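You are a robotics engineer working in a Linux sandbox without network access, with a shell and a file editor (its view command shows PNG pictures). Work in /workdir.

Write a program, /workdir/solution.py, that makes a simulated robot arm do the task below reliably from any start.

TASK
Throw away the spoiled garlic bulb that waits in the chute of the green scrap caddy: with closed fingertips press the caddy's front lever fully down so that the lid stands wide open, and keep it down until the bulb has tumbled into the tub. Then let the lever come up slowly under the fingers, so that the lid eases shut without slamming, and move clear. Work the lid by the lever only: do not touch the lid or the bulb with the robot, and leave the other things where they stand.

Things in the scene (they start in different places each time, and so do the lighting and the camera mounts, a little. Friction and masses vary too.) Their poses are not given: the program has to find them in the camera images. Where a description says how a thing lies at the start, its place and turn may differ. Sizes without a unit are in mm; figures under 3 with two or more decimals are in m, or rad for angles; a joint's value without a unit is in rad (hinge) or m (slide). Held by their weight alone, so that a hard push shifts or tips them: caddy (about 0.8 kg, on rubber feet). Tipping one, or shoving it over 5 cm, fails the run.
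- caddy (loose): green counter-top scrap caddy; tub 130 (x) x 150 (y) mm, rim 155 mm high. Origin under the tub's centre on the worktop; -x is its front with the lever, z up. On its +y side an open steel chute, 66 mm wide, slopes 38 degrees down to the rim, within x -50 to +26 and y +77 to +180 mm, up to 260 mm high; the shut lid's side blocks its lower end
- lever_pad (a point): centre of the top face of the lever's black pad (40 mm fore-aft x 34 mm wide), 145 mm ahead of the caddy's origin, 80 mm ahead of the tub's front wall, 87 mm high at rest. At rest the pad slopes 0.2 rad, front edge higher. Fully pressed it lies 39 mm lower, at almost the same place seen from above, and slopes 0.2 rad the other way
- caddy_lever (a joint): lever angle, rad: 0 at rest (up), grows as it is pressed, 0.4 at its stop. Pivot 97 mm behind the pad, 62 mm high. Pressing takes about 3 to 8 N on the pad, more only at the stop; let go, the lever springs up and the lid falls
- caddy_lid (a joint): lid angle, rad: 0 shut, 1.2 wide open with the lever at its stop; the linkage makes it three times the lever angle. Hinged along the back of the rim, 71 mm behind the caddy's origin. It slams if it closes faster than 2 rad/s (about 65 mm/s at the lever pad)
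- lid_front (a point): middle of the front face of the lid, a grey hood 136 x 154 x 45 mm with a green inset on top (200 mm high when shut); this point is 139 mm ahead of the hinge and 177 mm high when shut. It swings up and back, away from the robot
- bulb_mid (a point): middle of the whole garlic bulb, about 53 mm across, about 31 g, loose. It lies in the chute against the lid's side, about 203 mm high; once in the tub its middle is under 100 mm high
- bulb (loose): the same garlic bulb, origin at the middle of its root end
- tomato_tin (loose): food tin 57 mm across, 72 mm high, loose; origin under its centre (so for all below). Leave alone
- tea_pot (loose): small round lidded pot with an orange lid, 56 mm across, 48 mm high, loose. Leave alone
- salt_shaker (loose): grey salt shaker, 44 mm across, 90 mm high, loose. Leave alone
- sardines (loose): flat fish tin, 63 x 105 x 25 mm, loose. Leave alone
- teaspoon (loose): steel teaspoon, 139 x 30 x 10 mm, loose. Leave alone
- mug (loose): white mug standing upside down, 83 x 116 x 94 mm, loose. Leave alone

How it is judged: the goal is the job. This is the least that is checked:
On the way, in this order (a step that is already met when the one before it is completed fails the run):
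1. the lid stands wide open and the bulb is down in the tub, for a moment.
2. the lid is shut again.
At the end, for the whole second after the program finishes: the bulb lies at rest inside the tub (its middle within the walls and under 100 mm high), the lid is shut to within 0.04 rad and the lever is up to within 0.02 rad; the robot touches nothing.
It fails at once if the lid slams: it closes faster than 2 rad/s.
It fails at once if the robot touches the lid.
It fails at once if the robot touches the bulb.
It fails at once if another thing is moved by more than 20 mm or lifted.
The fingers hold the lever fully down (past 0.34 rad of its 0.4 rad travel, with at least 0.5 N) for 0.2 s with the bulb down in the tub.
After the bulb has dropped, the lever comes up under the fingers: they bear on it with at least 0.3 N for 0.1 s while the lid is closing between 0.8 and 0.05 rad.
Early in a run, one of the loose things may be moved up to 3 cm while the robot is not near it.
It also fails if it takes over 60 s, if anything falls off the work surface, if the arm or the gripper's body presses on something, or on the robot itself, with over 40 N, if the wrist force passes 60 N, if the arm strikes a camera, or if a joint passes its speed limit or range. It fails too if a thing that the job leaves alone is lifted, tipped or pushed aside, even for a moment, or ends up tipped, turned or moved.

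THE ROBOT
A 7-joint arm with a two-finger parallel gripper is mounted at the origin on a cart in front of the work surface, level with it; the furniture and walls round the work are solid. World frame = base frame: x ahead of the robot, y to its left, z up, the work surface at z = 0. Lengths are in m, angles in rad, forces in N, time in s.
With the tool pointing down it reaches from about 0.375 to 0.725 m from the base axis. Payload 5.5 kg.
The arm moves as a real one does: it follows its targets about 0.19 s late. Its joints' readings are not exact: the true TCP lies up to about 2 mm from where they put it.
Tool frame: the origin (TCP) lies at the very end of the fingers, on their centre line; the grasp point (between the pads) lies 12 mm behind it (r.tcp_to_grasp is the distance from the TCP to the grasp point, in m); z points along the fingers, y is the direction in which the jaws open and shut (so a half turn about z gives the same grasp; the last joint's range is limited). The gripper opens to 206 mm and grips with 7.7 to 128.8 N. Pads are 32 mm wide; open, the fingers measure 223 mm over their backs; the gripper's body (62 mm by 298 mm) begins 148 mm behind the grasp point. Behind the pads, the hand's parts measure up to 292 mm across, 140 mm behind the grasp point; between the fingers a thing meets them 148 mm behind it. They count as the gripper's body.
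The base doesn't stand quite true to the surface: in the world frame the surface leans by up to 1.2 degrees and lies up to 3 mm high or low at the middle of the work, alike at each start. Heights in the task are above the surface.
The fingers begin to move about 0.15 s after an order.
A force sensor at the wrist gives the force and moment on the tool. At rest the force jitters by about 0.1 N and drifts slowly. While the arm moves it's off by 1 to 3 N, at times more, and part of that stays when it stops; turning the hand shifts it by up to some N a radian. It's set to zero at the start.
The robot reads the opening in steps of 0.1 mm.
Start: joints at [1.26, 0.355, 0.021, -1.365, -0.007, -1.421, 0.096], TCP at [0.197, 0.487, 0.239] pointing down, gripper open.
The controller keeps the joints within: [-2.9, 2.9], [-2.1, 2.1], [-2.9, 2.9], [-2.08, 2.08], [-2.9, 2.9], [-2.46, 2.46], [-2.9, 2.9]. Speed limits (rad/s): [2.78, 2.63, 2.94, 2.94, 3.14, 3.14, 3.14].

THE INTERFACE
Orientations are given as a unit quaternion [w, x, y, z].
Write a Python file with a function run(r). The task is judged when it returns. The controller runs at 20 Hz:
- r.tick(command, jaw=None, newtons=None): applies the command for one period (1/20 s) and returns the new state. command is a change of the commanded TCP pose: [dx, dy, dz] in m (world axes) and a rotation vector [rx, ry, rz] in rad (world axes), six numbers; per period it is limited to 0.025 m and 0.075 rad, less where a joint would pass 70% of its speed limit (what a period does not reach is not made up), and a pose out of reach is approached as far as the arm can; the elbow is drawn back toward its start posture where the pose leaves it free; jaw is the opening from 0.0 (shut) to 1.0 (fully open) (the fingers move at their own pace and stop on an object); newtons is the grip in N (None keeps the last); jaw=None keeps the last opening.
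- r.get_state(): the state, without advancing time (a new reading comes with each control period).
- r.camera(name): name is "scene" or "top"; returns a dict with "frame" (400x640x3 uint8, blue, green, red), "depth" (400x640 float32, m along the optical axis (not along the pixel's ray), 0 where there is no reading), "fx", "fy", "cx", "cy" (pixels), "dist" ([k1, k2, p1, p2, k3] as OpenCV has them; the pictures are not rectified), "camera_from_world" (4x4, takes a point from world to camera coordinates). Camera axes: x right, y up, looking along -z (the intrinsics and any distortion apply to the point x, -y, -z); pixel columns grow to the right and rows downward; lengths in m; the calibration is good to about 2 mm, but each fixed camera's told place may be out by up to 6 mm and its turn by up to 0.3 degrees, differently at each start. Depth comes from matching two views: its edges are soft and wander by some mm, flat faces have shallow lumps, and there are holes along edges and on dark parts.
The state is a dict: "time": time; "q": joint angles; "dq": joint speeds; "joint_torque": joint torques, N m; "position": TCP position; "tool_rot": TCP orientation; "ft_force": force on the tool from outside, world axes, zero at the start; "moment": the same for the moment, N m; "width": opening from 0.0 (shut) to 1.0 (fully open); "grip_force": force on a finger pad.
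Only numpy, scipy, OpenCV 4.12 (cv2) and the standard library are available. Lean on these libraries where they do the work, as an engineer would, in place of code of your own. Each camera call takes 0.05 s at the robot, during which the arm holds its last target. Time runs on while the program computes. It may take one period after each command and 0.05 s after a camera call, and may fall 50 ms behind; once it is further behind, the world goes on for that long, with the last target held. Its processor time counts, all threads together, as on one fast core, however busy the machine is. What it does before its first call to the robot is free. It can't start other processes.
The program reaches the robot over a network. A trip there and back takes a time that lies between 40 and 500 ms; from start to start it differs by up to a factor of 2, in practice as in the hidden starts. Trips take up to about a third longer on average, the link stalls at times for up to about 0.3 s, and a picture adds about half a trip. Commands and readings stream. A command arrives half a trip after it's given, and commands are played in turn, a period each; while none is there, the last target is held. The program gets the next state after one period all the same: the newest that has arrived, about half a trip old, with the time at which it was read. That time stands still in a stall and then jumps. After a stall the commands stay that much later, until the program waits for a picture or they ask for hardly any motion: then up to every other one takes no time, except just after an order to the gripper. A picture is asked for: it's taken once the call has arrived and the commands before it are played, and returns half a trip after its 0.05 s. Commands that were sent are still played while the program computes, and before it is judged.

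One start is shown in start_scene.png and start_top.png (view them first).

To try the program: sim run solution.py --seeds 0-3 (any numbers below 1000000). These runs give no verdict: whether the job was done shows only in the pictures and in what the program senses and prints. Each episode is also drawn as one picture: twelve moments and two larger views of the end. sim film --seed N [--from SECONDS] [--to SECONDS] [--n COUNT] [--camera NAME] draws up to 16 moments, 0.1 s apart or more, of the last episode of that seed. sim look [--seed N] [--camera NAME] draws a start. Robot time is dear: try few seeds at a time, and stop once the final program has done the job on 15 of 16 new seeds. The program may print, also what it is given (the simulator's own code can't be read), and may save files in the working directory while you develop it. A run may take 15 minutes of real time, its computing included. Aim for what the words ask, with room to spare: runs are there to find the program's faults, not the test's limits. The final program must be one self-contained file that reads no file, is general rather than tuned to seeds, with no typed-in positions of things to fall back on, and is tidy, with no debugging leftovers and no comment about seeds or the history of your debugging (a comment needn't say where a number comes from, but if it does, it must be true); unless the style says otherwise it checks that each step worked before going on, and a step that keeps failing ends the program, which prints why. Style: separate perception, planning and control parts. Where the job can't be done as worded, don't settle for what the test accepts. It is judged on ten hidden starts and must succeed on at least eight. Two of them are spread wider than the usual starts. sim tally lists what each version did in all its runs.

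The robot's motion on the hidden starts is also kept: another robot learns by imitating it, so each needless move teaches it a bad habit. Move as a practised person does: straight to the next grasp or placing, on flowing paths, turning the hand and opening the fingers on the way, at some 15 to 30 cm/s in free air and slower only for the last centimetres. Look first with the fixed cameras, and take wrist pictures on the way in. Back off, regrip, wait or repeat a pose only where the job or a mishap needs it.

View /workdir/start_scene.png

View /workdir/start_top.png

```bash
cd /workdir; ls -la; sim --help; sim run --help; sim look --help; sim film --help; python3 -c "import matplotlib"; nproc
```

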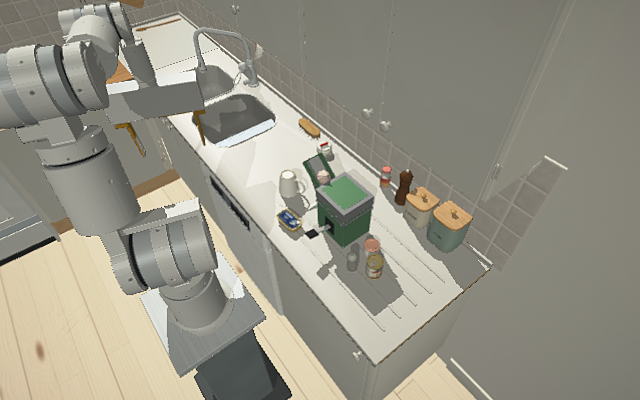

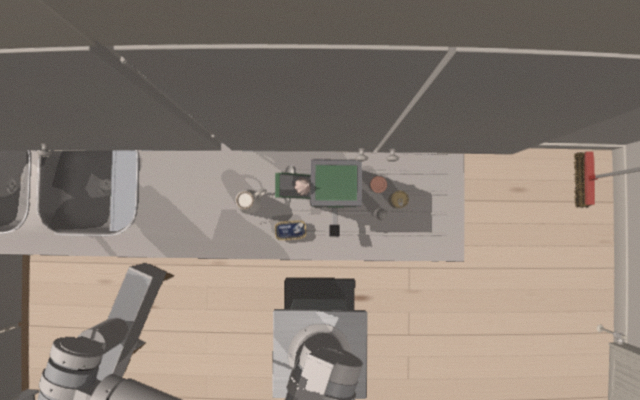

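```text
total 716
drwxr-xr-x  3 agent agent   4096 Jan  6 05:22 .
drwxr-xr-x 23 root  root    4096 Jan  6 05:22 ..
drwxr-xr-x  2 agent agent   4096 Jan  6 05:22 pics
-rw-r--r--  1 agent agent 337328 Jan  1  1970 start_scene.png
-rw-r--r--  1 agent agent 379899 Jan  1  1970 start_top.png
usage: sim [-h] {run,look,film,tally} ...

positional arguments:
  {run,look,film,tally}

options:
  -h, --help            show this help message and exit
usage: sim run [-h] [--seeds SEEDS] [--film] program

positional arguments:
  program

options:
  -h, --help     show this help message and exit
  --seeds SEEDS
  --film
usage: sim look [-h] [--seed SEED] [--camera CAMERA]

options:
  -h, --help       show this help message and exit
  --seed SEED
  --camera CAMERA
usage: sim film [-h] [--seed SEED] [--from START] [--to STOP] [--n N]
                [--camera CAMERA]

options:
  -h, --help       show this help message and exit
  --seed SEED
  --from START
  --to STOP
  --n N
  --camera CAMERA
4
Traceback (most recent call last):
  File "<string>", line 1, in <module>
    import matplotlib
ModuleNotFoundError: No module named 'matplotlib'
```

```bash
cd /workdir; mkdir -p data; cat > cap.py <<'E'
import numpy as np, pickle, glob, time
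def run(r):
    s=r.get_state(); print(s, r.tcp_to_grasp, [a for a in dir(r) if not a.startswith('_')])
    d={'s':s}
    for n in ('top','scene'):
        d[n]=r.camera(n); print(n, r.get_state()['time'])
    d['top2']=r.camera('top')
    k=len(glob.glob('/workdir/data/c*.pkl'))
    pickle.dump(d,open('/workdir/data/c%d_%d.pkl'%(k,int(d['top']['frame'].sum())%10000),'wb'))
    for n in ('top','scene'): print({k:v for k,v in d[n].items() if k not in('frame','depth')})
E
sim run cap.py --seeds 0-5; ls data pics
```

```text
seed 0: ran (2.23 s)
  peaks (forces smoothed over 0.04 s; joint_speed as a share of its limit): {'wrist_N': 0.09, 'joint_speed': 0.0}
  printed:
    {'time': 0.0, 'q': array([ 1.26048202,  0.35515272,  0.02132244, -1.3659181 , -0.00732924,
           -1.42158335,  0.09555757]), 'dq': array([-0.00161506, -0.00054412, -0.00121178, -0.00015398,  0.00045593,
            0.0026425 ,  0.00036154]), 'joint_torque': array([-1.20332786e+00, -6.27927815e+01, -3.96569649e+00,  3.80971729e+01,
           -2.67105983e+00,  1.20630812e-01,  7.52623672e-03]), 'position': array([0.19683712, 0.48626929, 0.23811381]), 'tool_rot': array([ 2.47797008e-04,  8.29264014e-01,  5.58856821e-01, -4.32765752e-04]), 'ft_force': array([0., 0., 0.]), 'moment': array([-0.00264227, -0.00170912, -0.00397439]), 'grip_force': 0.0, 'width': 1.000272373540856} 0.0115 ['Unreachable', 'camera', 'get_state', 'tcp_to_grasp', 'tick']
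    top 0.2167
    scene 0.5333
    {'fx': 476.65902529093773, 'fy': 476.65902529093773, 'cx': 314.37897324369413, 'cy': 199.99047337440905, 'dist': array([-0.09353074,  0.        ,  0.        ,  0.        ,  0.        ]), 'camera_from_world': array([[ 0.00280005, -0.99993985,  0.01060444,  0.04177028],
           [ 0.99944901,  0.00314908,  0.03304178, -0.54199703],
           [-0.03307319,  0.01050608,  0.99939771, -1.58311896],
           [ 0.        ,  0.        ,  0.        ,  1.        ]])}
    {'fx': 395.9735157312708, 'fy': 395.9735157312708, 'cx': 320.99650825896043, 'cy': 197.1838351808999, 'dist': array([0.01915746, 0.        , 0.        , 0.        , 0.        ]), 'camera_from_world': array([[ 0.80027732, -0.59876952, -0.03211358, -0.39409219],
           [ 0.47544589,  0.60099386,  0.64246213, -0.33940859],
           [-0.36538668, -0.52941614,  0.76564426, -1.31016426],
           [ 0.        ,  0.        ,  0.        ,  1.        ]])}
seed 1: ran (2.17 s)
  peaks (forces smoothed over 0.04 s; joint_speed as a share of its limit): {'wrist_N': 0.09, 'joint_speed': 0.0}
  printed:
    {'time': 0.0, 'q': array([ 1.26051904,  0.35518665,  0.02127081, -1.36595495, -0.00731878,
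           -1.42148542,  0.09548439]), 'dq': array([-1.38025842e-03,  5.21987833e-05,  1.85168520e-03,  1.23510114e-03,
            6.57489188e-04,  1.42369164e-03,  8.21559445e-04]), 'joint_torque': array([-1.20224393e+00, -6.27847160e+01, -3.96181912e+00,  3.81067739e+01,
           -2.66387521e+00,  1.23728519e-01,  7.39995313e-03]), 'position': array([0.19684463, 0.48628573, 0.23808454]), 'tool_rot': array([ 2.41918680e-04,  8.29247119e-01,  5.58881902e-01, -4.20260842e-04]), 'ft_force': array([0., 0., 0.]), 'moment': array([ 0.00392196, -0.00897328,  0.00265483]), 'grip_force': 0.0, 'width': 1.000272373540856} 0.0115 ['Unreachable', 'camera', 'get_state', 'tcp_to_grasp', 'tick']
    top 0.2167
    scene 0.5083
    {'fx': 476.65902529093773, 'fy': 476.65902529093773, 'cx': 314.37897324369413, 'cy': 199.99047337440905, 'dist': array([-0.09353074,  0.        ,  0.        ,  0.        ,  0.        ]), 'camera_from_world': array([[-0.01913524, -0.99970987,  0.0146292 ,  0.03537882],
           [ 0.99975671, -0.01897149,  0.0112514 , -0.50581059],
           [-0.01097059,  0.01484094,  0.99982968, -1.59034979],
           [ 0.        ,  0.        ,  0.        ,  1.        ]])}
    {'fx': 395.9735157312708, 'fy': 395.9735157312708, 'cx': 320.99650825896043, 'cy': 197.1838351808999, 'dist': array([0.01915746, 0.        , 0.        , 0.        , 0.        ]), 'camera_from_world': array([[ 0.80570377, -0.59220452, -0.01162927, -0.41621214],
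           [ 0.45683639,  0.60879678,  0.64858846, -0.361228  ],
           [-0.37701716, -0.52788284,  0.76105044, -1.28936587],
           [ 0.        ,  0.        ,  0.        ,  1.        ]])}
seed 2: ran (2.33 s)
  peaks (forces smoothed over 0.04 s; joint_speed as a share of its limit): {'wrist_N': 0.09, 'joint_speed': 0.0}
  printed:
    {'time': 0.0, 'q': array([ 1.26056888,  0.35518791,  0.02129462, -1.36592156, -0.00735906,
           -1.42145572,  0.09550906]), 'dq': array([ 0.00099157,  0.00069285,  0.00108029, -0.00132458,  0.00045927,
            0.00060439,  0.00032521]), 'joint_torque': array([-1.20347337e+00, -6.27921192e+01, -3.97387360e+00,  3.80970849e+01,
           -2.66885021e+00,  1.21178204e-01, -1.19784589e-03]), 'position': array([0.19683652, 0.48632731, 0.23809731]), 'tool_rot': array([ 2.34422409e-04,  8.29232251e-01,  5.58903990e-01, -3.86282466e-04]), 'ft_force': array([0., 0., 0.]), 'moment': array([ 0.00098773,  0.00515307, -0.00280655]), 'grip_force': 0.0, 'width': 1.000272373540856} 0.0115 ['Unreachable', 'camera', 'get_state', 'tcp_to_grasp', 'tick']
    top 0.2417
    scene 0.5917
    {'fx': 476.65902529093773, 'fy': 476.65902529093773, 'cx': 314.37897324369413, 'cy': 199.99047337440905, 'dist': array([-0.09353074,  0.        ,  0.        ,  0.        ,  0.        ]), 'camera_from_world': array([[-0.02942249, -0.99955129,  0.00561613,  0.046977  ],
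           [ 0.99907661, -0.0292316 ,  0.03148723, -0.52520132],
           [-0.03130893,  0.00653738,  0.99948838, -1.60898786],
           [ 0.        ,  0.        ,  0.        ,  1.        ]])}
    {'fx': 395.9735157312708, 'fy': 395.9735157312708, 'cx': 320.99650825896043, 'cy': 197.1838351808999, 'dist': array([0.01915746, 0.        , 0.        , 0.        , 0.        ]), 'camera_from_world': array([[ 0.81120156, -0.58472411, -0.00705357, -0.41057625],
           [ 0.451811  ,  0.61905917,  0.64236483, -0.3296324 ],
           [-0.37123963, -0.52427423,  0.76636654, -1.31575661],
           [ 0.        ,  0.        ,  0.        ,  1.        ]])}
seed 3: ran (2.13 s)
  peaks (forces smoothed over 0.04 s; joint_speed as a share of its limit): {'wrist_N': 0.09, 'joint_speed': 0.0}
  printed:
    {'time': 0.0, 'q': array([ 1.26053297,  0.35518125,  0.02125764, -1.36592576, -0.00726896,
           -1.42150493,  0.09552074]), 'dq': array([ 0.00015342,  0.00100975, -0.00019884, -0.00095073, -0.00031865,
           -0.00077211,  0.00011582]), 'joint_torque': array([-1.19528481e+00, -6.27886750e+01, -3.96966271e+00,  3.80897191e+01,
           -2.66905989e+00,  1.25859607e-01,  9.08325152e-03]), 'position': array([0.19682359, 0.48629721, 0.23809541]), 'tool_rot': array([ 2.19968453e-04,  8.29258973e-01,  5.58864316e-01, -4.28625577e-04]), 'ft_force': array([0., 0., 0.]), 'moment': array([-0.00261024, -0.0036287 , -0.00554892]), 'grip_force': 0.0, 'width': 1.000272373540856} 0.0115 ['Unreachable', 'camera', 'get_state', 'tcp_to_grasp', 'tick']
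    top 0.2
    scene 0.4667
    {'fx': 476.65902529093773, 'fy': 476.65902529093773, 'cx': 314.37897324369413, 'cy': 199.99047337440905, 'dist': array([-0.09353074,  0.        ,  0.        ,  0.        ,  0.        ]), 'camera_from_world': array([[-0.01247563, -0.99989579,  0.00726361,  0.03600631],
           [ 0.99975984, -0.01234239,  0.01810856, -0.51956449],
           [-0.01801702,  0.00748778,  0.99980964, -1.61023919],
           [ 0.        ,  0.        ,  0.        ,  1.        ]])}
    {'fx': 395.9735157312708, 'fy': 395.9735157312708, 'cx': 320.99650825896043, 'cy': 197.1838351808999, 'dist': array([0.01915746, 0.        , 0.        , 0.        , 0.        ]), 'camera_from_world': array([[ 0.83001799, -0.55766746,  0.00878311, -0.41158646],
           [ 0.42064903,  0.63626855,  0.64669678, -0.33669253],
           [-0.36623017, -0.53307536,  0.76269661, -1.31090834],
           [ 0.        ,  0.        ,  0.        ,  1.        ]])}
seed 4: ran (2.13 s)
  peaks (forces smoothed over 0.04 s; joint_speed as a share of its limit): {'wrist_N': 0.09, 'joint_speed': 0.0}
  printed:
    {'time': 0.0, 'q': array([ 1.26052777,  0.3551882 ,  0.02128416, -1.36589608, -0.00731106,
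           -1.42150745,  0.0954404 ]), 'dq': array([-0.00047362, -0.00059216, -0.00061913,  0.00022471,  0.00029718,
           -0.00011677,  0.00011166]), 'joint_torque': array([-1.20057893e+00, -6.27986466e+01, -3.97261010e+00,  3.80985640e+01,
           -2.67272898e+00,  1.31796234e-01, -3.15170534e-03]), 'position': array([0.19683678, 0.48631163, 0.23810386]), 'tool_rot': array([ 2.25943335e-04,  8.29229335e-01,  5.58908302e-01, -4.10493266e-04]), 'ft_force': array([0., 0., 0.]), 'moment': array([ 0.01030665, -0.00740267,  0.01106817]), 'grip_force': 0.0, 'width': 1.000272373540856} 0.0115 ['Unreachable', 'camera', 'get_state', 'tcp_to_grasp', 'tick']
    top 0.2
    scene 0.475
    {'fx': 476.65902529093773, 'fy': 476.65902529093773, 'cx': 314.37897324369413, 'cy': 199.99047337440905, 'dist': array([-0.09353074,  0.        ,  0.        ,  0.        ,  0.        ]), 'camera_from_world': array([[-0.03275146, -0.99933856,  0.01580473,  0.03844221],
           [ 0.99885744, -0.03217689,  0.0353337 , -0.54519888],
           [-0.03480178,  0.0169439 ,  0.99925059, -1.57435094],
           [ 0.        ,  0.        ,  0.        ,  1.        ]])}
    {'fx': 395.9735157312708, 'fy': 395.9735157312708, 'cx': 320.99650825896043, 'cy': 197.1838351808999, 'dist': array([0.01915746, 0.        , 0.        , 0.        , 0.        ]), 'camera_from_world': array([[ 0.80772921, -0.58951067, -0.00711941, -0.41373007],
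           [ 0.46199448,  0.62541634,  0.62882073, -0.33973509],
           [-0.36624394, -0.511206  ,  0.77751772, -1.31410054],
           [ 0.        ,  0.        ,  0.        ,  1.        ]])}
seed 5: ran (2.46 s)
  peaks (forces smoothed over 0.04 s; joint_speed as a share of its limit): {'wrist_N': 0.09, 'joint_speed': 0.0}
  printed:
    {'time': 0.0, 'q': array([ 1.26053576,  0.35514895,  0.02127454, -1.36598222, -0.00730403,
           -1.42155397,  0.09542918]), 'dq': array([-0.00079694, -0.00130245,  0.00060631, -0.00017901,  0.00038911,
           -0.00182027, -0.0008193 ]), 'joint_torque': array([-1.19721484e+00, -6.28006056e+01, -3.96521796e+00,  3.80860066e+01,
           -2.67418441e+00,  1.19175158e-01,  1.08176337e-02]), 'position': array([0.19681595, 0.48625082, 0.23809334]), 'tool_rot': array([ 2.54529573e-04,  8.29226588e-01,  5.58912337e-01, -4.47501944e-04]), 'ft_force': array([0., 0., 0.]), 'moment': array([-0.00087103,  0.00233147,  0.00373738]), 'grip_force': 0.0, 'width': 1.000272373540856} 0.0115 ['Unreachable', 'camera', 'get_state', 'tcp_to_grasp', 'tick']
    top 0.2667
    scene 0.6583
    {'fx': 476.65902529093773, 'fy': 476.65902529093773, 'cx': 314.37897324369413, 'cy': 199.99047337440905, 'dist': array([-0.09353074,  0.        ,  0.        ,  0.        ,  0.        ]), 'camera_from_world': array([[-0.01975314, -0.99973295,  0.01199339,  0.03775289],
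           [ 0.99898449, -0.01924966,  0.0407362 , -0.53070834],
           [-0.04049446,  0.01278588,  0.99909795, -1.60257696],
           [ 0.        ,  0.        ,  0.        ,  1.        ]])}
    {'fx': 395.9735157312708, 'fy': 395.9735157312708, 'cx': 320.99650825896043, 'cy': 197.1838351808999, 'dist': array([0.01915746, 0.        , 0.        , 0.        , 0.        ]), 'camera_from_world': array([[ 0.79352349, -0.60826622, -0.01823937, -0.4064101 ],
           [ 0.46938234,  0.59271457,  0.65449955, -0.38020171],
           [-0.38729923, -0.527922  ,  0.75584236, -1.2806546 ],
           [ 0.        ,  0.        ,  0.        ,  1.        ]])}
6 run
data:
c0_506.pkl
c1_7318.pkl
c2_6656.pkl
c3_4790.pkl
c4_9946.pkl
c5_7037.pkl

pics:
```

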